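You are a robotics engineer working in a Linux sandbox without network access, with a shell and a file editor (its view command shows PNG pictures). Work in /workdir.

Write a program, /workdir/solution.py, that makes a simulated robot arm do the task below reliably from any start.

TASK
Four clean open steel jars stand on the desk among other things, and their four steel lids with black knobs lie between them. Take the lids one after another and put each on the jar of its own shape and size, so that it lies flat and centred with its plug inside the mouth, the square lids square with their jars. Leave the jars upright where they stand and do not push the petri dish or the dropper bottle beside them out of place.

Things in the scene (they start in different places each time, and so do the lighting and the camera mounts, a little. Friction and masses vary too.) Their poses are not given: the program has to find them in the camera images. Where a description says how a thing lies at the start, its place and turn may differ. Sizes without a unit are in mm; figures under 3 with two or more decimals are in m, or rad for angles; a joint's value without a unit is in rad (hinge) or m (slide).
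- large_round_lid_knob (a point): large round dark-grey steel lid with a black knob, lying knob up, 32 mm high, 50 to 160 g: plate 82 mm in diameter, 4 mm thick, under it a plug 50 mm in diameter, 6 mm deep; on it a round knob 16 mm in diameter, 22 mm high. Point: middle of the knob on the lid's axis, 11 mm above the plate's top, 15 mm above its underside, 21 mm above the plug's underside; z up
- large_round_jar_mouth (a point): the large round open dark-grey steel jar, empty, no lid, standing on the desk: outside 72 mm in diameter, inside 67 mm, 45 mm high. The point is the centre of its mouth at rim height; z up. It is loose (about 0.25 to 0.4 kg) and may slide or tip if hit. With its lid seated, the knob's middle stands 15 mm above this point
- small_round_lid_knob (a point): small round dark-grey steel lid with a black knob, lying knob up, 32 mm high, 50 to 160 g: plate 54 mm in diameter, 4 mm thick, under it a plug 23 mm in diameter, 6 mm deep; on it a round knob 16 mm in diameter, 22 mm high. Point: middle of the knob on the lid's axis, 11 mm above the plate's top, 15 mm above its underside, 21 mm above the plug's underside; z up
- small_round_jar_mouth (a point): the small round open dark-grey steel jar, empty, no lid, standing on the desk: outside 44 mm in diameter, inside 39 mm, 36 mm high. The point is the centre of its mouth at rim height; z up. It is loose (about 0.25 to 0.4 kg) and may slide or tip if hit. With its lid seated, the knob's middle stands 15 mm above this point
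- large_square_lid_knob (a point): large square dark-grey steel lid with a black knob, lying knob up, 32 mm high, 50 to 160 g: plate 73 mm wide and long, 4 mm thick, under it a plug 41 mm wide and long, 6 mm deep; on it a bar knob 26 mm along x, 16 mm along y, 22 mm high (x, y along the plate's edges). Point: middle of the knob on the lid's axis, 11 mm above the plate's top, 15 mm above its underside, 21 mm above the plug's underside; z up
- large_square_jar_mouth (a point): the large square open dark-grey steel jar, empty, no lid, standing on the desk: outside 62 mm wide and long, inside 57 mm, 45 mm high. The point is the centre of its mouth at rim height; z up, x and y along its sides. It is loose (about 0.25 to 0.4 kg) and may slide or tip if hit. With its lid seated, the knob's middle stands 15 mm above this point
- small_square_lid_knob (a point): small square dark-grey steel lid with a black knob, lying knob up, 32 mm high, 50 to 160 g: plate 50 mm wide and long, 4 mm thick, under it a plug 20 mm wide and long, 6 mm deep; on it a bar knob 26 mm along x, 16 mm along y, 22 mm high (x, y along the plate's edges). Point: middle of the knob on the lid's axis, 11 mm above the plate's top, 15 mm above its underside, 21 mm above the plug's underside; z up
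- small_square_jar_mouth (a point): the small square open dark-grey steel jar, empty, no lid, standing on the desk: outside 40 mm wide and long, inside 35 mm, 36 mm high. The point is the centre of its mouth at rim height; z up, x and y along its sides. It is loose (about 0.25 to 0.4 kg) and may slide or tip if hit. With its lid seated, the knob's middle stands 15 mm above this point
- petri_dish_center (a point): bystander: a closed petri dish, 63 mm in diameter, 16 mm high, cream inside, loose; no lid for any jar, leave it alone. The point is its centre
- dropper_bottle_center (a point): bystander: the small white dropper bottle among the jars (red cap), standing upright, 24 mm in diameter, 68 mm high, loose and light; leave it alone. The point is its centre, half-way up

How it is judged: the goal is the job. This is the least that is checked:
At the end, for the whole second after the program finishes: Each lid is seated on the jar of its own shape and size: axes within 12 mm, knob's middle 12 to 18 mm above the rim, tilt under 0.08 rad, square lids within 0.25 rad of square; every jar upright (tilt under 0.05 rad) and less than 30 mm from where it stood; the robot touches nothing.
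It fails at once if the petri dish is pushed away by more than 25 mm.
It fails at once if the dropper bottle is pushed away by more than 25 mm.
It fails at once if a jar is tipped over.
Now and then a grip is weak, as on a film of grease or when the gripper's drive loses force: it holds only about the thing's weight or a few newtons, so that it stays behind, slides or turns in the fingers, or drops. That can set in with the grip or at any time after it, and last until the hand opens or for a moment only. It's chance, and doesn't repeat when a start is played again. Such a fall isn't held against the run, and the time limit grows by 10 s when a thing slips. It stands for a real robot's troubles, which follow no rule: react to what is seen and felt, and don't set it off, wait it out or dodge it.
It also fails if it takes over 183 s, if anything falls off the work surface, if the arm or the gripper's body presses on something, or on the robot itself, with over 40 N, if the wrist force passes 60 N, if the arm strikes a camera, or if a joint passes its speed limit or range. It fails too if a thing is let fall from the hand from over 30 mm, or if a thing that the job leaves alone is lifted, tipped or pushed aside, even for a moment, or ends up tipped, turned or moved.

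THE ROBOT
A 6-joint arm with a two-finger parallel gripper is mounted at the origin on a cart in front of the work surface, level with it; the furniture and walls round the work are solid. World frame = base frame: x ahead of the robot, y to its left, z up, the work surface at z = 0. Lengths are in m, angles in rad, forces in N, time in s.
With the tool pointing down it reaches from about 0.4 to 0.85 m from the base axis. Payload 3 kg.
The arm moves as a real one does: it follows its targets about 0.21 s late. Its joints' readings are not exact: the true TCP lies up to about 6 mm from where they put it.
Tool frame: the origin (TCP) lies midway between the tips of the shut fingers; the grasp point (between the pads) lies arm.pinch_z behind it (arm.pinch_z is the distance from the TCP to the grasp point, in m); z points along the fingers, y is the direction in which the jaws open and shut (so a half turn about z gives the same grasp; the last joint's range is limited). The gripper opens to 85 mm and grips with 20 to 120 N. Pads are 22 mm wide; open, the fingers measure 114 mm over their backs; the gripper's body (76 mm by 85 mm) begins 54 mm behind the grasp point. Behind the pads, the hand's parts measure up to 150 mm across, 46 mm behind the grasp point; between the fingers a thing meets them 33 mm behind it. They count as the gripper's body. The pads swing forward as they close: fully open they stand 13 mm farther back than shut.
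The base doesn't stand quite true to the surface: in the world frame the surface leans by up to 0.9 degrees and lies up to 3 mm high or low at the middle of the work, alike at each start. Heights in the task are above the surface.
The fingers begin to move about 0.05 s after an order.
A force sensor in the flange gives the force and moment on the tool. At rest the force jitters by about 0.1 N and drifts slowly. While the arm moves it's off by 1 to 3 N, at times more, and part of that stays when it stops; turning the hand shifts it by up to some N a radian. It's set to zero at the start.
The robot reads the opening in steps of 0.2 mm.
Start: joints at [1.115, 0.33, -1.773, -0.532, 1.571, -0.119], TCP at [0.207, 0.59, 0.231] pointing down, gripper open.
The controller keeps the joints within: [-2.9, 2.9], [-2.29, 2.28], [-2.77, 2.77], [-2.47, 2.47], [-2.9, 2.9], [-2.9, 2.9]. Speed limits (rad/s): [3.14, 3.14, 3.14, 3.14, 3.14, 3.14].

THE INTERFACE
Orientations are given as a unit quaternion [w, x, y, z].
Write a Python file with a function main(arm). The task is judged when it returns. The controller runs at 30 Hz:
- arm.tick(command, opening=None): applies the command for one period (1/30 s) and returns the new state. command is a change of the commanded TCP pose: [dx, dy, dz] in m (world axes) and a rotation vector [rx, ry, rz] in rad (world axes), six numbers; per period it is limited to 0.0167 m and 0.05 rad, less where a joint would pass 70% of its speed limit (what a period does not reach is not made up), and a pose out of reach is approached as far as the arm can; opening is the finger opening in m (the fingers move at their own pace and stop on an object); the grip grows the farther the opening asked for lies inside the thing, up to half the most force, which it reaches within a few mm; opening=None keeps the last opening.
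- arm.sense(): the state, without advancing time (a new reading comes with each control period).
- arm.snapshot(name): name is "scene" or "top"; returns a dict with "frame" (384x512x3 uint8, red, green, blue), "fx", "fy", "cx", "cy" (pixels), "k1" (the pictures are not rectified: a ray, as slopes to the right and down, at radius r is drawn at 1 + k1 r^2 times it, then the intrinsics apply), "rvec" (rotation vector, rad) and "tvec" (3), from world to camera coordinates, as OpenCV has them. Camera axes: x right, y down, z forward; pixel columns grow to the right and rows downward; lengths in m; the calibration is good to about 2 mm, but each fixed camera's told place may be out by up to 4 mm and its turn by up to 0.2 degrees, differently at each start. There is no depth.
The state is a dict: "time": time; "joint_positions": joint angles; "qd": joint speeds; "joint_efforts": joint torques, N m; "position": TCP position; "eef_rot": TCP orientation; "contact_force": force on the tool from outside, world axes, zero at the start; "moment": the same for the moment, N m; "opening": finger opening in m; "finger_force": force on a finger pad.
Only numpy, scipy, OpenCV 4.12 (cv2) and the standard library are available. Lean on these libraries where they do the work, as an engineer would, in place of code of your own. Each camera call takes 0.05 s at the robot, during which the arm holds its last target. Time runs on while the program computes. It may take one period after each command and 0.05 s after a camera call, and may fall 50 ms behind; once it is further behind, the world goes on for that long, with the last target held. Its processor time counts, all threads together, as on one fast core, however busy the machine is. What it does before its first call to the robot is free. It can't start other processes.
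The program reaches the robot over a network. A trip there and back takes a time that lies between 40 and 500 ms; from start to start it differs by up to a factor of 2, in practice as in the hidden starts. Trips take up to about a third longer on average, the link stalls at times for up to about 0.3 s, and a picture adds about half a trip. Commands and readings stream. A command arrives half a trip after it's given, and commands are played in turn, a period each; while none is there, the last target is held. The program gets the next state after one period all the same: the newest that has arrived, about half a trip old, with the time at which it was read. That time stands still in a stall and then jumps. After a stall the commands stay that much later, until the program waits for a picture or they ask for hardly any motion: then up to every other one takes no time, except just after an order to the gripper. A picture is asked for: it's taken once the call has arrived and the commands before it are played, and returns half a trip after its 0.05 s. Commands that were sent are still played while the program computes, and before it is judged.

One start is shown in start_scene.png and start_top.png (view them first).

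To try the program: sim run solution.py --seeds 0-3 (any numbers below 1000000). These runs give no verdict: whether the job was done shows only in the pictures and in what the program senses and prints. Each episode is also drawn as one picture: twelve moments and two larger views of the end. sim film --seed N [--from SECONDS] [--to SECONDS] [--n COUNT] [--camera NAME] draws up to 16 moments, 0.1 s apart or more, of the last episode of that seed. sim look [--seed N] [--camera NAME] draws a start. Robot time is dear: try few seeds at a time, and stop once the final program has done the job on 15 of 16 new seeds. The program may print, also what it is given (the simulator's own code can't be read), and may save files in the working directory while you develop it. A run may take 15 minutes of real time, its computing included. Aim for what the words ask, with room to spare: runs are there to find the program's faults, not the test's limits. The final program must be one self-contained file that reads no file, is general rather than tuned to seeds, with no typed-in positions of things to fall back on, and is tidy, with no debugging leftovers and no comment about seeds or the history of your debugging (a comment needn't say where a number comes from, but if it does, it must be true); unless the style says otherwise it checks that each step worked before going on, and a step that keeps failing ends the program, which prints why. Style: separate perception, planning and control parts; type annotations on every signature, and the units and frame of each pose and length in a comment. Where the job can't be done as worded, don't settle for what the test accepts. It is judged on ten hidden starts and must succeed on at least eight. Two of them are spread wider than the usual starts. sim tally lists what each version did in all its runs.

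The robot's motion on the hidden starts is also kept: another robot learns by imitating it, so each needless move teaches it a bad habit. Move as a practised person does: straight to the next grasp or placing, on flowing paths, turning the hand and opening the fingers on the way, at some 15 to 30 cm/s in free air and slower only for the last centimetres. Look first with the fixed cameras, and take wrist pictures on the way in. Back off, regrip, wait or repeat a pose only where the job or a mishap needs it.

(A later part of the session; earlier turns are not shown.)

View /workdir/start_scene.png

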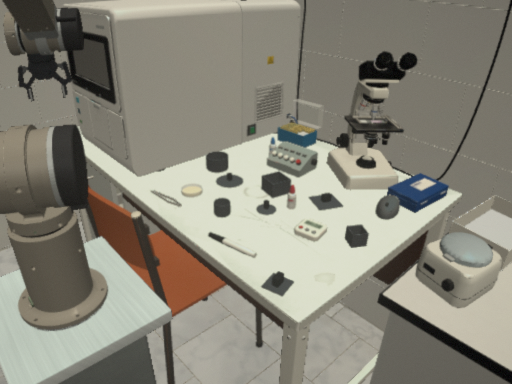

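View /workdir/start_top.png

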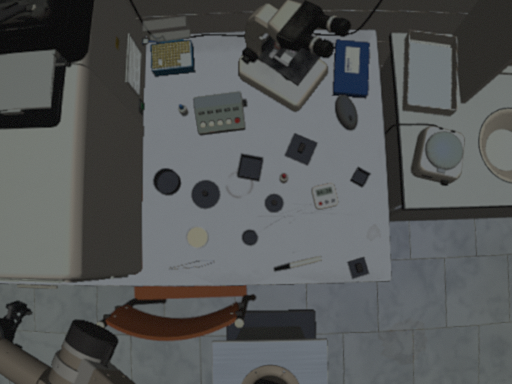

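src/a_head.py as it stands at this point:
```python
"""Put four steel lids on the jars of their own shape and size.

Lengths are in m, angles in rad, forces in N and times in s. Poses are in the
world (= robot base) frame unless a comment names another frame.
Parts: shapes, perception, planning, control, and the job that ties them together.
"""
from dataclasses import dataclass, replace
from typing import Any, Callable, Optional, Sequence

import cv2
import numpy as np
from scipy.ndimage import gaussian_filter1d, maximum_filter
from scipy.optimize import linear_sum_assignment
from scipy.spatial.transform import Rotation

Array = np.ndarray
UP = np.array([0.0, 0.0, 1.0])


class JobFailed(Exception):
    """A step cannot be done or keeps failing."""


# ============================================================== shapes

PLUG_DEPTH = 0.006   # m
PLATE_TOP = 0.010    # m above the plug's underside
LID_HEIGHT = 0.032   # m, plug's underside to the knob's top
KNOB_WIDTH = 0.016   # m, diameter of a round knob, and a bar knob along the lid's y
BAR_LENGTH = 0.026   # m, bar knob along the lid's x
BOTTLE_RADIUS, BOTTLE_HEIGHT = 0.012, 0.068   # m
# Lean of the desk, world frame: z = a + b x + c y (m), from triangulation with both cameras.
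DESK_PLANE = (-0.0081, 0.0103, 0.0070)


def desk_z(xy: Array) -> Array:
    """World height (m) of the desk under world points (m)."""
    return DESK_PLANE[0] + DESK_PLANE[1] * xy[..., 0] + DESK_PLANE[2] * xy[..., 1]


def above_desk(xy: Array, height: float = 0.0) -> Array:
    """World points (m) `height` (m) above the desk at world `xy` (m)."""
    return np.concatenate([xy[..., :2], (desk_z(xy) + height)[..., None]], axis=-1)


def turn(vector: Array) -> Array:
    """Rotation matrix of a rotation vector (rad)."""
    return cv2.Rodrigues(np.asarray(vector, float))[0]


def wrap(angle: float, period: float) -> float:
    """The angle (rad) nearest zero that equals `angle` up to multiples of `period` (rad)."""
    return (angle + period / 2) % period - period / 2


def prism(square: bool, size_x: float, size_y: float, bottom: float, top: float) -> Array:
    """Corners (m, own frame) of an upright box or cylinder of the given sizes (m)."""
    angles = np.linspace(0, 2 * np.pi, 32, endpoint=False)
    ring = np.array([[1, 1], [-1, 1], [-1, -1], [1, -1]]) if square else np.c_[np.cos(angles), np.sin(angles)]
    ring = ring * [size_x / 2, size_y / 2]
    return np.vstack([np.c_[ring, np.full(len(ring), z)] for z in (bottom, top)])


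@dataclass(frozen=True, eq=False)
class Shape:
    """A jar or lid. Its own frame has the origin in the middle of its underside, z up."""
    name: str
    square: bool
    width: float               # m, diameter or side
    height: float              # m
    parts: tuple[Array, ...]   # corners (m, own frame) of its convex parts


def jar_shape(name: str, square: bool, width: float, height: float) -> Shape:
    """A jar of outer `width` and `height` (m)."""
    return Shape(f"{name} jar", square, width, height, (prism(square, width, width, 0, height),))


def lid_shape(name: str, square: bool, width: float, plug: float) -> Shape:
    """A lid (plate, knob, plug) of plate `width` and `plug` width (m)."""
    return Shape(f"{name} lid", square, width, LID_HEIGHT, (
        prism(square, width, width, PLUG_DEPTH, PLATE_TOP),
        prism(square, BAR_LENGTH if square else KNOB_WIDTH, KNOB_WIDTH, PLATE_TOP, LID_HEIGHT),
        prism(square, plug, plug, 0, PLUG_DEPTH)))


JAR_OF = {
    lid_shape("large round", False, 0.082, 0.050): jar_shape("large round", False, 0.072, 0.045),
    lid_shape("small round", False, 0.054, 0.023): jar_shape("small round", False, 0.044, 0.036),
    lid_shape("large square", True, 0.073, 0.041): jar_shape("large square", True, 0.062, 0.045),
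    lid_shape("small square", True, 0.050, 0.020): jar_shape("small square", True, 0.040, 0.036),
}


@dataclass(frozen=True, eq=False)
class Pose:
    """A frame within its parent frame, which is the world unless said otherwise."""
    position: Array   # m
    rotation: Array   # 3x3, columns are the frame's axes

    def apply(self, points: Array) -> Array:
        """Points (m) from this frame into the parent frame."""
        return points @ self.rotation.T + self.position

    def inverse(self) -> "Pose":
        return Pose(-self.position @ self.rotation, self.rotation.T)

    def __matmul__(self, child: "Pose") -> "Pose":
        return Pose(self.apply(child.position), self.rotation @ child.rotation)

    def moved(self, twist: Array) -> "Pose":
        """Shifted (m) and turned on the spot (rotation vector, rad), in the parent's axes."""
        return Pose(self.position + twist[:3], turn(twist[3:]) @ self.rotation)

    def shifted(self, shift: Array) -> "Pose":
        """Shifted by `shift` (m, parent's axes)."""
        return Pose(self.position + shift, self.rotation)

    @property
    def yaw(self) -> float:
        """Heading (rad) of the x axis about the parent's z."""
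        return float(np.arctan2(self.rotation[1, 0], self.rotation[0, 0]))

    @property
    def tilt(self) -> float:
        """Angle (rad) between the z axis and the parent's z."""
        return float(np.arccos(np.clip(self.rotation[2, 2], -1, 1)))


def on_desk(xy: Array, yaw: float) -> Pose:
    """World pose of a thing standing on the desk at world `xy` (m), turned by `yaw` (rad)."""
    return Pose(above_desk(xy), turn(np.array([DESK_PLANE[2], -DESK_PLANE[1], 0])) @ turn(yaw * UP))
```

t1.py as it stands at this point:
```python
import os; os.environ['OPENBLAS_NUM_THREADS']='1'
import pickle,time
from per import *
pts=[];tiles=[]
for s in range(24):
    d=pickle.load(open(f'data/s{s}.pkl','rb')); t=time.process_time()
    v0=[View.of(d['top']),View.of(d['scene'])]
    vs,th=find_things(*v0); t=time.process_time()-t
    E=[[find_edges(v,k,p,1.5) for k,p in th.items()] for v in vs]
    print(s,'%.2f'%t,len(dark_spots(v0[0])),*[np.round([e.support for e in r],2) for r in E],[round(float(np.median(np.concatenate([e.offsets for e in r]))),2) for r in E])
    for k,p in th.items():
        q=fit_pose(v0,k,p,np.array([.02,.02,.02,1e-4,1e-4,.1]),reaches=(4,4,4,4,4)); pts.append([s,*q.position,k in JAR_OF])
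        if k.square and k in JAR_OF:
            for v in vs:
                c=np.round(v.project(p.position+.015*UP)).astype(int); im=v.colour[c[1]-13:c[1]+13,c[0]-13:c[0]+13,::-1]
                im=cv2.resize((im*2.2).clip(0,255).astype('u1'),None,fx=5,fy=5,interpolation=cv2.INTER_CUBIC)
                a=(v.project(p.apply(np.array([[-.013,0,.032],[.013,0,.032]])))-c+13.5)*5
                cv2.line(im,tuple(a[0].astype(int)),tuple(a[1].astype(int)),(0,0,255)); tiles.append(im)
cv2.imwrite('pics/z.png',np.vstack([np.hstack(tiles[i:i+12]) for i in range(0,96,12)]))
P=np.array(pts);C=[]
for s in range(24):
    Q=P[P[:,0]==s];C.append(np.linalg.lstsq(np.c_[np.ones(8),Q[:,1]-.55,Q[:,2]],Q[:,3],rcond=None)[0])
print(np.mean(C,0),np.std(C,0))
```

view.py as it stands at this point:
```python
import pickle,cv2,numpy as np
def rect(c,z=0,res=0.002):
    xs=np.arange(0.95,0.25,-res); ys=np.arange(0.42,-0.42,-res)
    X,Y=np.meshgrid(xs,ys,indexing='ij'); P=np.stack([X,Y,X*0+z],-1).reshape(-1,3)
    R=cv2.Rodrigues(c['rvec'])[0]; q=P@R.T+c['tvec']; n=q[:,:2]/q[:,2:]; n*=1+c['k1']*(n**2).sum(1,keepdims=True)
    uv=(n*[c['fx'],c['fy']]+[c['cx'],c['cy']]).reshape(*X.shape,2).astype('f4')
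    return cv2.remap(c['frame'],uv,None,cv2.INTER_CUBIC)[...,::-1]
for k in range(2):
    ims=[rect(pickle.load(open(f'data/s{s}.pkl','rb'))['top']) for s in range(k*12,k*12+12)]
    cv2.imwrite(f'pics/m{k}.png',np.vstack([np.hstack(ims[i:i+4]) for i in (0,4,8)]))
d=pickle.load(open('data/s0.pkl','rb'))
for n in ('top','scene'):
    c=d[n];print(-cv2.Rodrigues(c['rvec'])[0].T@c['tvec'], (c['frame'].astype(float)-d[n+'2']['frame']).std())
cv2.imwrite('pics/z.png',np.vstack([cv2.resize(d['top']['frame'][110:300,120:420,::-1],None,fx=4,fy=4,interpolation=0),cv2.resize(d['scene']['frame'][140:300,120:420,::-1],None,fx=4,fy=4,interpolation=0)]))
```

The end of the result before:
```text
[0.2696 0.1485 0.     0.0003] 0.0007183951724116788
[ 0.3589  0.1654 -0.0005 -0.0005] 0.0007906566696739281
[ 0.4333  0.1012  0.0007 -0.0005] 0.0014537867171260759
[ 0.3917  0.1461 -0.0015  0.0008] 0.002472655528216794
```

```bash
cd /workdir; ls src; grep -n "GAMMA\|^DESK_PLANE" src/*; cat > src/c_perc.py <<'E'
def redness(colour: Array) -> Array:
    """How red each pixel is, from 0 for grey to 1."""
    return (colour[..., 0] - colour[..., 1:].max(-1)) / (colour[..., 0] + 20)


def find_bottle(top: View, scene: View) -> Array:
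    """World xy (m) of the dropper bottle: the red spot from above that is red at cap height from the side."""
    pixels = top.project(above_desk(MAP_XY, BOTTLE_HEIGHT - 0.008))
    count, labels = cv2.connectedComponents((redness(sample(top.colour, pixels)) > 0.17).astype(np.uint8))
    best, best_red = None, 0.1
    for label in range(1, count):
        xy = MAP_XY[labels == label].mean(0)
        cap = above_desk(xy, BOTTLE_HEIGHT) - np.linspace(0.003, 0.013, 6)[:, None] * UP
        red = redness(sample(scene.colour, scene.project(cap)[None])).mean()
        if red > best_red and (labels == label).sum() * MAP_STEP ** 2 < np.pi * BOTTLE_RADIUS ** 2:
            best, best_red = xy, red
    if best is None:
        raise JobFailed("the dropper bottle is not to be seen")
    return best


def find_analyser(top: View) -> Array:
    """World xy (m) of the near right corner of the tall analyser that bounds the desk on the left."""
    shade = np.log(desk_map(top) + 0.05)
    xs, ys = MAP_XY[:, 0, 0], MAP_XY[0, :, 1]
    darkening = np.roll(shade, 2, axis=1) - np.roll(shade, -2, axis=1)
    columns = np.flatnonzero(ys > 0)[:-2]
    foot = columns[np.median(darkening[:, columns], axis=0).argmax()]
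    start = np.cumsum(darkening[:, foot] - 0.5 * np.median(darkening[:, foot])).argmin()
    return np.array([xs[start], ys[foot]])


def find_clutter(top: View, things: dict[Shape, Pose]) -> Array:
    """Distance (m) over MAP_XY to the nearest bulky dark object that is no jar or lid."""
    dark = (desk_map(top) < 0.8).astype(np.uint8)
    for shape, pose in things.items():
        row, column = np.round((pose.position[:2] - MAP_XY[0, 0]) / MAP_STEP).astype(int)
        cv2.circle(dark, (int(column), int(row)), round((0.72 * shape.width + 0.012) / MAP_STEP), 0, -1)
    dark = cv2.morphologyEx(dark, cv2.MORPH_OPEN, np.ones((5, 5)))
    return cv2.distanceTransform(1 - dark, cv2.DIST_L2, 5) * MAP_STEP


def bodies(things: dict[Shape, Pose], without: Shape) -> list[Array]:
    """Corners (m, world) of the parts of all things but one."""
    return [pose.apply(part) for shape, pose in things.items() if shape is not without for part in shape.parts[:2]]


def locate_held_lid(scene: View, lid: Shape, guess: Pose, grasp: Pose, others: Sequence[Array]) -> Optional[Pose]:
    """World pose of the lid in the hand, near `guess`; `grasp` is the tool pose in the lid's frame.
    One camera cannot tell height from range, so the guessed height is kept. None if too little shows."""
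    spread = np.array([0.004, 0.004, 1e-4, 0.015, 0.015, 0.03])
    fingers = prism(True, 0.024, 0.046, -0.08, 0.0)
    plate = replace(lid, parts=(lid.parts[0], lid.parts[2]))
    overlap = [Hull(scene, corners) for corners in others]
    twist, pose = np.zeros(6), guess
    for reach in (5, 4, 3, 2, 1.5, 1.5):
        edges = find_edges(scene, plate, pose, reach, [*overlap, Hull(scene, (pose @ grasp).apply(fingers))])
        twist = solve([edges.system(pose.position, 0.6 * reach)], twist, spread)
        pose = guess.moved(twist)
    return pose if edges.support > 0.4 and edges.support * edges.sought > 6 else None


def locate_lid(views: Sequence[View], lid: Shape, guesses: Sequence[Pose], others: Sequence[Array]) -> Optional[Pose]:
    """World pose of a lid that may lie tilted or raised, from the best of `guesses`; None if none fits."""
    spread = np.array([0.01, 0.01, 0.01, 0.15, 0.15, 0.3])
    overlaps = [[Hull(view, corners) for corners in others] for view in views]
    best, best_score = None, 0.55
    for guess in guesses:
        pose = fit_pose(views, lid, guess, spread, others, reaches=(5, 4, 3, 2, 1.5, 1.5))
        edges = [find_edges(view, lid, pose, 1.5, overlap) for view, overlap in zip(views, overlaps)]
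        score = sum(e.support * e.sought for e in edges) / (sum(e.sought for e in edges) + 10)
        if score > best_score:
            best, best_score = pose, score
    return orient_bar(views, lid, best) if best is not None and lid.square else best


def search_lid(views: Sequence[View], lid: Shape, things: dict[Shape, Pose]) -> Optional[Pose]:
    """World pose of a lid that slipped from the hand onto the desk or a jar; None if it is not seen."""
    top = views[0]
    jars = list(JAR_OF.values())
    taken = [pose.position[:2] for shape, pose in things.items() if shape is not lid]
    guesses = [on_desk(behind_spot(top, xy, PLATE_TOP), edge_heading(top, xy, lid.width))
               for xy, width in dark_spots(top)
               if abs(width - lid.width) < 0.016 and all(np.linalg.norm(xy - other) > 0.02 for other in taken)]
    found = locate_lid(views, lid, guesses, bodies(things, lid))
    if found is None:
        guesses = [things[jar].shifted((jar.height - PLUG_DEPTH) * UP) for jar in jars]
        found = locate_lid(views, lid, guesses, [])
    return found


E
cat > src/d_plan.py <<'E'
# ============================================================== planning

PERIOD = 1 / 30          # s
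CRUISE_SPEED = 0.28      # m/s
NEAR_SPEED = 0.06        # m/s, over the last centimetre
ACCELERATION = 0.7       # m/s^2
TURN_SPEED = 1.1         # rad/s
OPENING = 0.046          # m between the fingers around a knob
TIP_HEIGHT = 0.016       # m, gripping fingertips above the plug's underside
HOVER = 0.020            # m above its seat at which a carried lid is checked
CLUTTER_HEIGHT = 0.045   # m, assumed for unidentified objects
DOWN = np.diag([1.0, -1.0, -1.0])   # tool axes in the world, pointing down at zero yaw


def grasp_pose(yaw: float, lean: float) -> Pose:
    """Tool pose in the lid's frame: turned by `yaw` (rad) and leaning by `lean` (rad) about the jaws' axis."""
    rotation = turn(yaw * UP) @ turn(np.array([0, lean, 0])) @ DOWN
    inset = 0.008   # m, from the fingertips back to the middle of the gripped part of the knob
    return Pose((TIP_HEIGHT + inset + 0.007 * abs(lean)) * UP + inset * rotation[:, 2], rotation)


def seat_pose(jar: Shape, pose: Pose, yaw: float) -> Pose:
    """World pose of a lid seated on the jar at world `pose`, turned by `yaw` (rad) against it."""
    return pose @ Pose((jar.height - PLUG_DEPTH) * UP, turn(yaw * UP))


def hand_balls(opening: float) -> Array:
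    """Balls (x, y, z, radius; m, tool frame) that stand for the fingers, gripper body and wrist."""
    half = opening / 2
    finger = [(half + 0.002, 0.010, 0.012), (half + 0.005, 0.028, 0.014), (half + 0.014, 0.050, 0.019),
              (half / 2 + 0.038, 0.070, 0.020), (0.052, 0.092, 0.021)]
    return np.array([(0, side * y, -back, radius) for y, back, radius in finger for side in (-1, 1)]
                    + [(0, 0, -back, 0.045) for back in (0.095, 0.13, 0.17, 0.23, 0.28)])


def lid_balls(lid: Shape, grasp: Pose) -> Array:
    """Balls (x, y, z, radius; m, tool frame) along the rim of a lid held at `grasp` (lid's frame), and its plug."""
    angles = np.linspace(0, 2 * np.pi, 16, endpoint=False)
    ring = np.c_[np.cos(angles), np.sin(angles)]
    if lid.square:
        ring /= np.abs(ring).max(1, keepdims=True)
    centres = np.vstack([np.c_[ring * (lid.width / 2 - 0.003), np.full(16, 0.008)],
                         np.c_[ring[::2] * lid.width / 4, np.full(8, 0.004)]])
    return np.c_[grasp.inverse().apply(centres), np.full(len(centres), 0.004)]


@dataclass(frozen=True)
class Path:
    """Tool poses in the world."""
    positions: Array   # m
    rotations: Array

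    @staticmethod
    def of(poses: Sequence[Pose]) -> "Path":
        return Path(np.array([pose.position for pose in poses]), np.array([pose.rotation for pose in poses]))


@dataclass
class Desk:
    """What is known of the work surface."""
    things: dict[Shape, Pose]   # world poses
    bottle: Array               # m, world xy
    analyser: Array             # m, world xy of its near right corner
    clutter: Array              # m, distances over MAP_XY

    def crowding(self, path: Path, balls: Array, ignore: Sequence[Shape]) -> Array:
        """By how much (m) the balls (tool frame) fall short of the wanted clearance, per pose and obstacle."""
        centres = path.positions[:, None] + balls[:, :3] @ path.rotations.transpose(0, 2, 1)
        x, y, height = centres[..., 0], centres[..., 1], centres[..., 2] - desk_z(centres)

        def shortfall(aside: Array, over: Array, wanted: float) -> Array:
            distance = np.hypot(aside.clip(0), over.clip(0)) + np.maximum(aside, over).clip(None, 0)
            return (wanted - (distance - balls[:, 3]).min(1)).clip(0)

        cells = (centres[..., :2] - MAP_XY[0, 0]) / MAP_STEP
        columns = [shortfall(self.analyser[0] - x, self.analyser[1] - y, 0.022),
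                   shortfall(np.hypot(x - self.bottle[0], y - self.bottle[1]) - BOTTLE_RADIUS,
                             height - BOTTLE_HEIGHT, 0.022),
                   0.5 * shortfall(sample(self.clutter, cells[..., ::-1]), height - CLUTTER_HEIGHT, 0.012)]
        for shape, pose in self.things.items():
            if shape not in ignore:
                local = np.abs((centres - pose.position) @ pose.rotation[:, :2])
                aside = local.max(-1) if shape.square else np.hypot(local[..., 0], local[..., 1])
                over = centres[..., 2] - pose.position[2]
                tiers = [(shape.width, PLATE_TOP), (BAR_LENGTH, LID_HEIGHT)] if shape in JAR_OF else [
                    (shape.width, shape.height)]
                columns += [shortfall(aside - width / 2, over - top, 0.014) for width, top in tiers]
        return np.stack(columns, axis=1)


@dataclass(frozen=True)
class Transfer:
    """How a lid gets onto its jar."""
    grasp: Pose   # tool in the lid's frame
    seat: Pose    # seated lid in the world


def plan_transfer(desk: Desk, lid: Shape, hand: Pose, camera: Array) -> Transfer:
    """The grasp and the lid's final turn that keep clear of everything with the least turning
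    from the world tool pose `hand`. `camera` is the side camera's place (m, world)."""
    jar, lying = JAR_OF[lid], desk.things[lid]
    turns = np.linspace(0, 2 * np.pi, 4 if lid.square else 24, endpoint=False)
    sight = desk.things[jar].position - camera
    best, best_cost = None, np.inf
    for lean in (0.0, 0.15, -0.15, 0.3, -0.3, 0.45, -0.45, 0.6, -0.6):
        if 5 * abs(lean) > best_cost:
            break
        grasps = [grasp_pose(yaw, lean) for yaw in turns]
        costs, yaws = [], []
        for pose in (lying, seat_pose(jar, desk.things[jar], 0.0)):
            tools = [pose @ grasp for grasp in grasps]
            yaw = np.array([tool.yaw for tool in tools])
            last_joint = np.arctan2(pose.position[1], pose.position[0]) - yaw
            crowding = desk.crowding(Path.of(tools), hand_balls(OPENING), [lid]).sum(1)
            costs.append(300 * crowding + 100 * (np.abs(last_joint) > 2.3))
            yaws.append(yaw)
        # The jaws shift the lid along their axis, and the camera sees that best across its line of sight.
        costs[1] += 1.5 * np.sin(yaws[1] - np.arctan2(sight[1], sight[0])) ** 2
        if lid.square:
            costs[0] += 1.0 * np.sin(turns) ** 2   # rather across the bar than along it
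        first, second = np.abs(yaws[0] - hand.yaw)[:, None], np.abs(yaws[1] - yaws[0][:, None])
        cost = (costs[0][:, None] + costs[1] + first + 1.5 * second + 5 * abs(lean)
                + 100 * (np.maximum(first, second) > 2.8))
        i, j = np.unravel_index(cost.argmin(), cost.shape)
        if cost[i, j] < best_cost:
            best, best_cost = Transfer(grasps[i], seat_pose(jar, desk.things[jar], turns[j] - turns[i])), cost[i, j]
    return best


def plan_order(desk: Desk) -> tuple[Shape, ...]:
    """The order of lids with the shortest empty travel, coming from the analyser's corner."""
    def travel(order: tuple[Shape, ...]) -> float:
        starts = [desk.analyser] + [desk.things[JAR_OF[lid]].position[:2] for lid in order]
        return sum(np.linalg.norm(desk.things[lid].position[:2] - start) for lid, start in zip(order, starts))
    return min(permutations(JAR_OF), key=travel)


def curve(start: Pose, goal: Pose, guides: Sequence[Array]) -> Path:
    """Bezier curve between world tool poses along `guides` (m, world); the hand turns as it travels sideways."""
    positions = BPoly(np.array([start.position, *guides, goal.position])[:, None], [0, 1])(np.linspace(0, 1, 60))
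    sideways = np.append(0, np.cumsum(np.linalg.norm(np.diff(positions[:, :2], axis=0), axis=1) + 1e-6))
    whole = Rotation.from_matrix(goal.rotation @ start.rotation.T).as_rotvec()
    return Path(positions, Rotation.from_rotvec(np.outer(sideways / sideways[-1], whole)).as_matrix() @ start.rotation)


def clearest(desk: Desk, paths: Iterable[Path], balls: Array, ignore: Sequence[Shape]) -> Path:
    """The first path on which the balls (tool frame) have no less room than at its ends, else the best one."""
    best, best_excess = None, np.inf
    for path in paths:
        crowding = desk.crowding(path, balls, ignore)
        excess = (crowding.max(0) - crowding[[0, -1]].max(0)).sum()
        if excess < best_excess - 0.001:
            best, best_excess = path, excess
        if excess < 0.002:
            break
    return best


def plan_hop(desk: Desk, start: Pose, goal: Pose, balls: Array, ignore: Sequence[Shape],
             rise: float, drop: float) -> Path:
    """The lowest clear arch between world tool poses that leaves upward and arrives from above,
    over at least `rise` and `drop` (m). It bows outward where the wrist would come near the base."""
    ends = np.array([start.position, goal.position])
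    middle = ends.mean(0) * [1, 1, 0]
    nearest = np.linalg.norm(np.linspace(*ends[:, :2], 20), axis=1).min()
    allowed = min(0.45, *np.linalg.norm(ends[:, :2], axis=1))
    bow = 3.2 * max(allowed - nearest, 0) * middle / np.linalg.norm(middle)

    def arch(level: float) -> Path:
        first = np.append(ends[0, :2], max(ends[0, 2] + rise, level))
        last = np.append(ends[1, :2], max(ends[1, 2] + drop, level))
        return curve(start, goal, [first, first, (first + last) / 2 + bow, last, last])

    return clearest(desk, map(arch, np.arange(0.07, 0.18, 0.015)), balls, ignore)


def plan_entry(desk: Desk, start: Pose, goal: Pose, lid: Shape) -> Path:
    """One sweep between world tool poses, from the front of the analyser round its corner and down to a lid."""
    def sweep(berth: float, level: float) -> Path:
        corner = np.append(desk.analyser - berth, start.position[2] + 0.03)
        last = np.append(goal.position[:2], level)
        return curve(start, goal, [corner, corner, last, last])

    padded = hand_balls(OPENING) + [0, 0, 0, 0.01]
    return clearest(desk, starmap(sweep, product((0.15, 0.18), (0.11, 0.14, 0.17))), padded, [lid])


def plan_lookout(desk: Desk, hand: Pose, views: Sequence[View], targets: Array) -> Pose:
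    """The world tool pose nearest `hand` at which the arm hides none of `targets` (m, world) from the cameras."""
    reach, bearing, height = (grid.ravel() for grid in np.meshgrid(
        np.arange(0.42, 0.70, 0.02), np.arange(-1.0, 0.7, 0.05), (0.15, 0.20)))
    outward = np.c_[np.cos(bearing), np.sin(bearing), 0 * bearing]
    tips = reach[:, None] * outward + height[:, None] * UP
    # Balls along the arm, in m from the TCP: toward the base, to the right, up, and radius.
    arm = np.array([(0, 0, 0.02, 0.04), (0, 0, 0.09, 0.07), (0, 0, 0.17, 0.045), (0, 0, 0.26, 0.045),
                    (0.08, -0.01, 0.23, 0.045), (0.15, -0.02, 0.23, 0.045), (0.23, -0.02, 0.23, 0.06),
                    (0.24, 0.07, 0.23, 0.065), (0.33, 0.02, 0.33, 0.06)])
    centres = (tips[:, None] - arm[:, :1] * outward[:, None] + arm[:, 1:2] * np.cross(outward, UP)[:, None]
               + arm[:, 2:3] * UP)
    cost = np.linalg.norm(tips - hand.position, axis=1) + 100 * (tips[:, 1] > desk.analyser[1] - 0.11)
    for view, target in product(views, targets):
        sight = (view.pose.position - target) / np.linalg.norm(view.pose.position - target)
        gap = (np.linalg.norm(np.cross(centres - target, sight), axis=-1) - arm[:, 3]).min(1)
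        cost += 20 * (0.04 - gap).clip(0)
    return Pose(tips[cost.argmin()], turn(hand.yaw * UP) @ DOWN)


def timed(path: Path, end_speed: float = NEAR_SPEED) -> Path:
    """The path sampled once per period at a smooth speed, ending no faster than `end_speed` (m/s)."""
    turns = Rotation.from_matrix(path.rotations @ path.rotations[0].T).as_rotvec()
    steps = np.linalg.norm(np.diff(path.positions, axis=0), axis=1)
    done = np.cumsum(steps) - steps / 2
    left = (steps.sum() - done - 0.008).clip(0)
    speeds = np.sqrt(np.minimum(NEAR_SPEED ** 2 + 2 * ACCELERATION * done, end_speed ** 2 + 2 * ACCELERATION * left))
    spans = np.maximum(steps / speeds.clip(None, CRUISE_SPEED),
                       np.linalg.norm(np.diff(turns, axis=0), axis=1) / TURN_SPEED)
    times = np.append(0, np.cumsum(spans + 1e-6))
    ticks = np.arange(-3 * PERIOD, times[-1] + 5 * PERIOD, PERIOD)
    samples = np.stack([np.interp(ticks, times, column) for column in np.c_[path.positions, turns].T], axis=1)
    samples = gaussian_filter1d(samples, 1.8, axis=0, mode="nearest", radius=4)
    return Path(samples[:, :3], Rotation.from_rotvec(samples[:, 3:]).as_matrix() @ path.rotations[0])


E
cat > src/e_ctl.py <<'E'
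# ============================================================== control

State = dict[str, Any]
LEAD = 0.11              # s by which targets run ahead to offset the arm's lag
GRIP_OPENING = 0.006     # m asked of the fingers to grip a knob


class Hand:
    """Streams tool poses to the arm and reads its senses."""

    def __init__(self, arm: Any) -> None:
        self.arm = arm
        self.state: State = arm.sense()
        self.bias = np.zeros(3)       # m, world: where the cameras see the TCP less where the joints put it
        self.target = self.measured   # last tool pose commanded, without the bias

    @property
    def pose(self) -> Pose:
        """World tool pose last commanded."""
        return self.target.shifted(self.bias)

    @property
    def measured(self) -> Pose:
        """World tool pose last read."""
        return Pose(self.state["position"] + self.bias,
                    Rotation.from_quat(np.roll(self.state["eef_rot"], -1)).as_matrix())

    def empty(self) -> bool:
        """Whether the fingers have shut farther than a knob would let them."""
        return self.state["opening"] < KNOB_WIDTH - 0.004

    def step(self, pose: Pose, opening: Optional[float] = None) -> None:
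        """One period toward a world tool pose, within the controller's limits; `opening` in m."""
        shift = pose.position - self.pose.position
        spin = Rotation.from_matrix(pose.rotation @ self.target.rotation.T).as_rotvec()
        command = np.append(shift / max(1, np.linalg.norm(shift) / 0.016), spin / max(1, np.linalg.norm(spin) / 0.049))
        self.target = self.target.moved(command)
        self.state = self.arm.tick(command, opening)

    def follow(self, path: Path, opening: Optional[float] = None, stop: Optional[Callable[[], bool]] = None) -> bool:
        """Play a timed path with the fingers at `opening` (m). False if `stop` cut it short."""
        positions = path.positions + LEAD / PERIOD * np.gradient(path.positions, axis=0)
        for position, rotation in zip(positions, path.rotations):
            self.step(Pose(position, rotation), opening)
            if stop is not None and stop():
                return False
        self.step(Pose(path.positions[-1], path.rotations[-1]))
        return True

    def hold(self, seconds: float, opening: Optional[float] = None, until: Optional[Callable[[], bool]] = None) -> bool:
        """Stay put with the fingers at `opening` (m) for at most `seconds`. True once `until` holds."""
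        for _ in range(round(seconds / PERIOD)):
            self.step(self.pose, opening)
            if until is not None and until():
                return True
        return False

    def look(self, camera: str) -> View:
        view = View.of(self.arm.snapshot(camera))
        self.state = self.arm.sense()
        return view


E
cat > src/f_job.py <<'E'
def main(arm: Any) -> None:
    hand = Hand(arm)
    views, things = find_things(hand.look("top"), hand.look("scene"))
    desk = Desk(things, find_bottle(*views), find_analyser(views[0]), find_clutter(views[0], things))
    print(desk.bottle, desk.analyser)
    last=None
    for lid in plan_order(desk):
        tr = plan_transfer(desk, lid, hand.pose, views[1].pose.position)
        goal = things[lid] @ tr.grasp
        path = plan_entry(desk, hand.pose, goal, lid) if last is None else plan_hop(desk, hand.pose, goal, hand_balls(OPENING), [lid,last], .04,.06)
        hand.follow(timed(path), OPENING)
        hand.hold(1.5, GRIP_OPENING, lambda: hand.state['finger_force']>10)
        v = replace(hand.look('scene'), pose=views[1].pose)
        p = locate_held_lid(v, lid, things[lid], tr.grasp, bodies(things,lid))
        print(lid.name, hand.state['time'], 'yaw',goal.yaw,(tr.seat@tr.grasp).yaw, 'grip',hand.state['opening'],hand.state['finger_force'], p and ((p.position-things[lid].position)*1e3).round(1))
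        place = tr.seat @ tr.grasp
        hand.follow(timed(plan_hop(desk, hand.pose, place.shifted(HOVER*UP), np.vstack([hand_balls(KNOB_WIDTH), lid_balls(lid,tr.grasp)]), [lid], .05,.015)))
        hand.hold(.15)
        v = replace(hand.look('scene'), pose=views[1].pose)
        g = hand.measured @ tr.grasp.inverse()
        p = locate_held_lid(v, lid, g, tr.grasp, bodies(things,lid))
        print(' hover', hand.state['time'],p and (((p.position-g.position)*1e3).round(1), p.tilt, p.yaw-g.yaw), ((hand.measured.position-hand.pose.position)*1e3).round(1))
        if p: place = place.shifted(g.position-p.position)
        hand.follow(timed(curve(hand.pose, place.shifted(.003*UP), [place.position+HOVER*UP])))
        f0=hand.state['contact_force'][2]
        for i in range(90):
            hand.step(hand.pose.shifted(-.004/30*UP))
            if hand.state['contact_force'][2]-f0>5: break
        hand.hold(.7)
        print(' touch', hand.state['time'],(hand.measured.position-place.position)[2]*1e3,(hand.pose.position-place.position)[2]*1e3,hand.state['contact_force'][2]-f0)
        hand.hold(.3, OPENING)
        things[lid]=tr.seat; last=lid
    look = plan_lookout(desk, hand.pose, views, np.array([things[l].position for l in JAR_OF]))
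    hand.follow(timed(plan_hop(desk, hand.pose, look, hand_balls(OPENING), [last], .05,0),.2))
    vs=[replace(hand.look(n), pose=v.pose) for n,v in zip(('top','scene'),views)]
    for lid in JAR_OF:
        p=locate_lid(vs,lid,[things[lid]],[])
        print(lid.name, p and (((p.position-things[lid].position)*1e3).round(1), round(p.tilt,3), round(wrap(p.yaw-things[lid].yaw,np.pi/2),3)))
E
python3 - <<'E'
p='src/a_head.py';s=open(p).read()
s=s.replace("from typing import Any, Callable, Optional","from itertools import permutations, product, starmap\nfrom typing import Any, Callable, Iterable, Optional").replace("from scipy.ndimage","from scipy.interpolate import BPoly\nfrom scipy.ndimage")
open(p,'w').write(s)
E
cat > wrap.txt <<'E'

_main=main
def main(arm):
    import pickle
    class Rec:
        pinch_z=arm.pinch_z
        def __init__(s): s.log=[];s.pics=[]
        def sense(s): return arm.sense()
        def tick(s,c,o=None):
            r=arm.tick(c,o); s.log.append((np.array(c),o,r)); return r
        def snapshot(s,n):
            r=arm.snapshot(n); s.pics.append((n,arm.sense(),r)); return r
    r=Rec()
    try: _main(r)
    finally:
        tag='%08d'%(abs(r.pics[0][2]['tvec'][0])*1e9%1e8); print('TAG',tag)
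        pickle.dump((r.log,r.pics),open('data/t%s.pkl'%tag,'wb'))
E
cat > run.sh <<'E'
cat src/*.py > solution.py; cat solution.py wrap.txt dbg.txt > dev.py
sim run dev.py --seeds $1 | awk '/^seed/{s=$2+0} /TAG/{system("mv data/t"$2".pkl data/r"s".pkl");next} {print}'
E
touch dbg.txt; cat src/*.py > solution.py
cat > t2.py <<'E'
import os; os.environ['OPENBLAS_NUM_THREADS']='1'
import pickle,time
from solution import *
def wd(p):
    w=p.positions-.2269*p.rotations[:,:,2]; r=np.sqrt((w[:,:2]**2).sum(1)-.0742**2)-.232; return np.hypot(r,w[:,2]-.2755).min()
for s in range(24):
    d=pickle.load(open(f'data/s{s}.pkl','rb'))
    views,things=find_things(View.of(d['top']),View.of(d['scene'])); t=time.process_time()
    desk = Desk(things, find_bottle(*views), find_analyser(views[0]), find_clutter(views[0], things))
    h=Pose(np.array([.2065,.5896,.2307]),turn(1.234*UP)@DOWN);last=None;o=''
    for lid in plan_order(desk):
        tr=plan_transfer(desk,lid,h,views[1].pose.position);g=things[lid]@tr.grasp;pl=tr.seat@tr.grasp
        p=plan_entry(desk,h,g,lid) if last is None else plan_hop(desk,h,g,hand_balls(OPENING),[lid,last],.04,.06)
        b=np.vstack([hand_balls(KNOB_WIDTH), lid_balls(lid,tr.grasp)])
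        q=plan_hop(desk,g,pl.shifted(HOVER*UP),b,[lid],.05,.015)
        c=desk.crowding(p,hand_balls(OPENING),[lid,last]).max(0)*1e3;c2=desk.crowding(q,b,[lid]).max(0)*1e3;c2[2]=0
        o+=' | %4.1f %4.1f L%.2f c%2.0f(%d) %2.0f(%d) z%3.0f w%.2f'%(g.yaw,pl.yaw,np.pi-tr.grasp.tilt,c.max(),c.argmax(),c2.max(),c2.argmax(),q.positions[:,2].max()*1e3,min(wd(p),wd(q)))
        h=pl;things[lid]=tr.seat;last=lid
    l=plan_lookout(desk,h,views,np.array([things[l].position for l in JAR_OF]))
    print(s,'%.2f'%(time.process_time()-t),desk.bottle.round(2),desk.analyser.round(3),o,np.linalg.norm(l.position-h.position).round(2))
E
python3 t2.py
```

```text
a_head.py
b_perc.py
src/a_head.py:33:DESK_PLANE = (-0.0081, 0.0103, 0.0070)
src/b_perc.py:4:GAMMA = 2.2          # pixel values to this power are proportional to light
src/b_perc.py:102:    rises, places = np.diff(profiles ** GAMMA).clip(0), steps[:-1] + 0.25
0 0.18 [ 0.43 -0.05] [0.35  0.354]  |  1.2  1.2 L0.00 c 0(0)  0(10) z 84 w0.23 |  1.2  1.5 L0.00 c 6(8)  1(6) z 87 w0.24 |  1.2  1.2 L0.00 c 6(9)  0(9) z 83 w0.31 |  1.1  1.1 L0.00 c 6(7)  0(12) z 76 w0.28 0.2
1 0.19 [0.59 0.01] [0.346 0.354]  |  1.2  1.2 L0.00 c 0(0)  0(9) z 84 w0.22 |  1.2  1.1 L0.00 c 6(7)  0(10) z 74 w0.21 |  1.8  0.6 L0.00 c 6(8)  0(12) z 76 w0.22 |  1.0  1.4 L0.00 c 5(10)  0(11) z 85 w0.43 0.18
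2 0.16 [ 0.51 -0.08] [0.348 0.356]  |  1.4  1.4 L0.00 c 0(0)  0(11) z 98 w0.20 |  0.1  0.3 L0.00 c 6(9)  0(12) z 77 w0.27 |  0.5  0.7 L0.00 c 5(10)  0(10) z 76 w0.32 |  0.8  0.9 L0.00 c 6(8)  0(9) z 84 w0.20 0.18
3 0.17 [ 0.6  -0.09] [0.346 0.354]  |  1.6  1.5 L0.00 c 0(0)  0(11) z 83 w0.22 |  1.3  1.2 L0.00 c 6(9)  0(9) z 84 w0.22 |  0.5  0.8 L0.00 c 6(7)  0(12) z 75 w0.34 |  0.7  0.7 L0.00 c 5(10)  0(10) z 72 w0.18 0.2
4 0.21 [0.51 0.03] [0.344 0.354]  |  1.2  1.2 L0.00 c 0(0)  0(9) z113 w0.16 |  0.4  0.7 L0.00 c 6(7)  0(11) z113 w0.21 |  0.7  0.8 L0.00 c 6(9)  1(6) z 98 w0.26 |  1.1  1.6 L0.00 c 6(8)  0(12) z113 w0.33 0.18
5 0.16 [0.52 0.05] [0.348 0.354]  |  0.7  0.9 L0.00 c 0(0)  0(11) z113 w0.19 |  0.9  0.9 L0.00 c 6(9)  0(10) z 74 w0.19 |  1.1  1.0 L0.00 c 6(8)  0(9) z 85 w0.20 | -0.0  0.9 L0.00 c 6(7)  0(12) z 76 w0.27 0.21
6 0.20 [0.58 0.  ] [0.346 0.358]  |  1.2  1.1 L0.30 c 0(0)  4(0) z 75 w0.18 | -0.1  0.3 L0.00 c 4(8)  0(12) z113 w0.21 |  0.4  0.5 L0.00 c 5(10)  0(9) z113 w0.26 |  0.5  0.9 L0.00 c 6(7)  0(11) z113 w0.37 0.25
7 0.20 [ 0.6  -0.07] [0.346 0.354]  |  0.9  0.9 L0.00 c 0(0)  0(10) z113 w0.23 |  0.7 -0.1 L0.00 c 6(8)  0(12) z 75 w0.29 |  0.5  0.4 L0.00 c 6(10)  0(9) z 83 w0.22 |  0.6  0.7 L0.00 c 6(7)  0(11) z113 w0.22 0.23
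8 0.17 [0.57 0.01] [0.35  0.354]  |  1.0  0.9 L0.00 c 0(0)  0(9) z113 w0.22 |  0.1  1.0 L0.00 c 6(7)  0(11) z 83 w0.27 |  0.5  0.4 L0.15 c 6(9)  0(12) z 76 w0.19 |  0.6  0.6 L0.00 c 4(10)  0(10) z 76 w0.21 0.14
9 0.18 [ 0.54 -0.02] [0.348 0.358]  |  1.1  0.9 L0.00 c 0(0)  0(9) z 81 w0.20 | -0.3  0.5 L0.00 c 6(7)  0(12) z 77 w0.23 |  0.7  1.2 L0.00 c 5(10)  0(11) z113 w0.22 |  0.9  0.8 L0.00 c 6(9)  2(1) z 98 w0.22 0.2
10 0.17 [ 0.58 -0.07] [0.348 0.356]  |  0.9  0.5 L0.30 c 0(0) 10(0) z 86 w0.20 |  0.5  0.4 L0.00 c 4(9)  0(10) z113 w0.20 |  0.5  0.6 L0.00 c 6(8)  2(1) z 99 w0.28 |  1.3  1.2 L0.00 c 6(7)  2(4) z 98 w0.22 0.15
11 0.18 [0.43 0.08] [0.342 0.356]  |  1.0  1.0 L0.00 c 0(0)  0(9) z 84 w0.20 |  1.5  1.9 L0.00 c 6(7)  0(11) z 84 w0.24 |  0.2  0.3 L0.00 c 6(9)  0(12) z 76 w0.32 |  0.3  0.5 L0.00 c 5(10)  0(10) z 76 w0.23 0.27
12 0.20 [0.68 0.04] [0.348 0.354]  |  1.4  1.3 L0.00 c 0(0)  0(11) z 81 w0.20 |  1.2  1.1 L0.00 c 6(9)  0(10) z 98 w0.21 |  1.3  0.5 L0.00 c 6(8)  0(12) z 75 w0.30 |  0.7  0.7 L0.00 c 5(10)  0(9) z113 w0.35 0.17
13 0.18 [ 0.59 -0.01] [0.348 0.356]  |  1.6  1.7 L0.00 c 0(0)  0(11) z 83 w0.23 |  1.1  1.1 L0.00 c 6(9)  0(9) z 99 w0.23 |  1.0  1.0 L0.00 c 6(7)  0(10) z 75 w0.28 |  0.1  1.0 L0.00 c 6(8)  0(12) z 74 w0.21 0.23
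14 0.18 [ 0.6 -0. ] [0.346 0.358]  |  1.1  0.4 L0.00 c 0(0)  0(11) z 85 w0.23 |  0.5  1.2 L0.30 c 6(9)  0(12) z113 w0.23 |  1.1  0.9 L0.00 c 4(10)  0(9) z 83 w0.23 |  0.9  0.9 L0.00 c 6(7)  0(10) z 73 w0.23 0.18
15 0.17 [ 0.69 -0.13] [0.346 0.354]  |  1.0  0.2 L0.00 c 0(0)  0(12) z 77 w0.16 |  1.1  0.6 L0.00 c 6(10)  0(11) z 83 w0.30 |  0.5  0.7 L0.00 c 6(9)  0(10) z 73 w0.20 |  0.9  0.8 L0.00 c 6(8)  0(9) z 99 w0.20 0.21
16 0.20 [ 0.55 -0.08] [0.346 0.354]  |  1.0  1.0 L0.00 c 0(0)  0(10) z 75 w0.22 |  1.0  1.5 L0.00 c 6(8)  0(12) z113 w0.21 |  0.7  0.8 L0.00 c 6(10)  0(9) z 82 w0.21 |  0.6  1.3 L0.00 c 6(7)  0(11) z113 w0.23 0.13
17 0.17 [ 0.58 -0.06] [0.346 0.356]  |  1.0  0.9 L0.00 c 0(0)  0(10) z113 w0.20 |  0.9  0.8 L0.00 c 6(8)  0(9) z 84 w0.22 |  0.7  0.4 L0.00 c 6(7)  0(12) z 84 w0.19 |  0.5  1.2 L0.00 c 5(10)  8(7) z 98 w0.19 0.14
18 0.17 [ 0.59 -0.02] [0.35  0.356]  |  0.6  0.6 L0.00 c 0(0)  0(12) z 76 w0.23 |  0.8  0.6 L0.00 c 5(10)  0(9) z 81 w0.24 |  0.8  0.7 L0.00 c 6(7)  0(10) z 84 w0.24 |  0.7  0.5 L0.00 c 6(8)  0(11) z 99 w0.26 0.2
19 0.18 [ 0.65 -0.11] [0.344 0.358]  |  1.3  1.1 L0.00 c 0(0)  0(10) z 74 w0.20 |  0.8  0.8 L0.00 c 6(8)  0(9) z 83 w0.21 |  0.5  0.5 L0.00 c 6(7)  0(12) z 77 w0.43 |  0.7  0.9 L0.00 c 5(10)  0(11) z 85 w0.33 0.18
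20 0.17 [ 0.51 -0.07] [0.346 0.35 ]  |  1.1  1.1 L0.00 c 0(0)  0(9) z 83 w0.22 |  1.4  1.4 L0.00 c 6(7)  0(12) z113 w0.23 |  1.0  1.2 L0.00 c 6(10)  0(11) z 84 w0.39 |  1.2  1.0 L0.00 c 6(9)  0(10) z 74 w0.27 0.18
21 0.16 [ 0.64 -0.05] [0.348 0.356]  |  1.2  1.0 L0.00 c 0(0)  0(9) z 85 w0.20 |  0.6  0.9 L0.60 c 7(1)  2(1) z113 w0.43 |  0.9  0.3 L0.00 c 2(9)  0(12) z 75 w0.26 |  0.4  0.6 L0.00 c 5(10)  0(10) z 74 w0.19 0.18
22 0.18 [ 0.51 -0.05] [0.344 0.354]  |  2.3  1.5 L0.00 c 0(0)  0(11) z 83 w0.22 |  0.3  1.0 L0.00 c 6(9)  0(12) z 75 w0.23 |  0.8  0.9 L0.00 c 6(10)  0(9) z 84 w0.35 |  1.1  1.1 L0.00 c 6(7)  0(10) z113 w0.20 0.2
23 0.20 [0.64 0.02] [0.35  0.352]  |  1.2  1.1 L0.00 c 0(0)  0(10) z 75 w0.23 |  1.7  0.8 L0.00 c 6(8)  0(11) z113 w0.24 |  0.4  0.1 L0.00 c 6(9)  0(12) z 74 w0.21 |  0.3  0.4 L0.00 c 6(10)  0(8) z 80 w0.21 0.17
```

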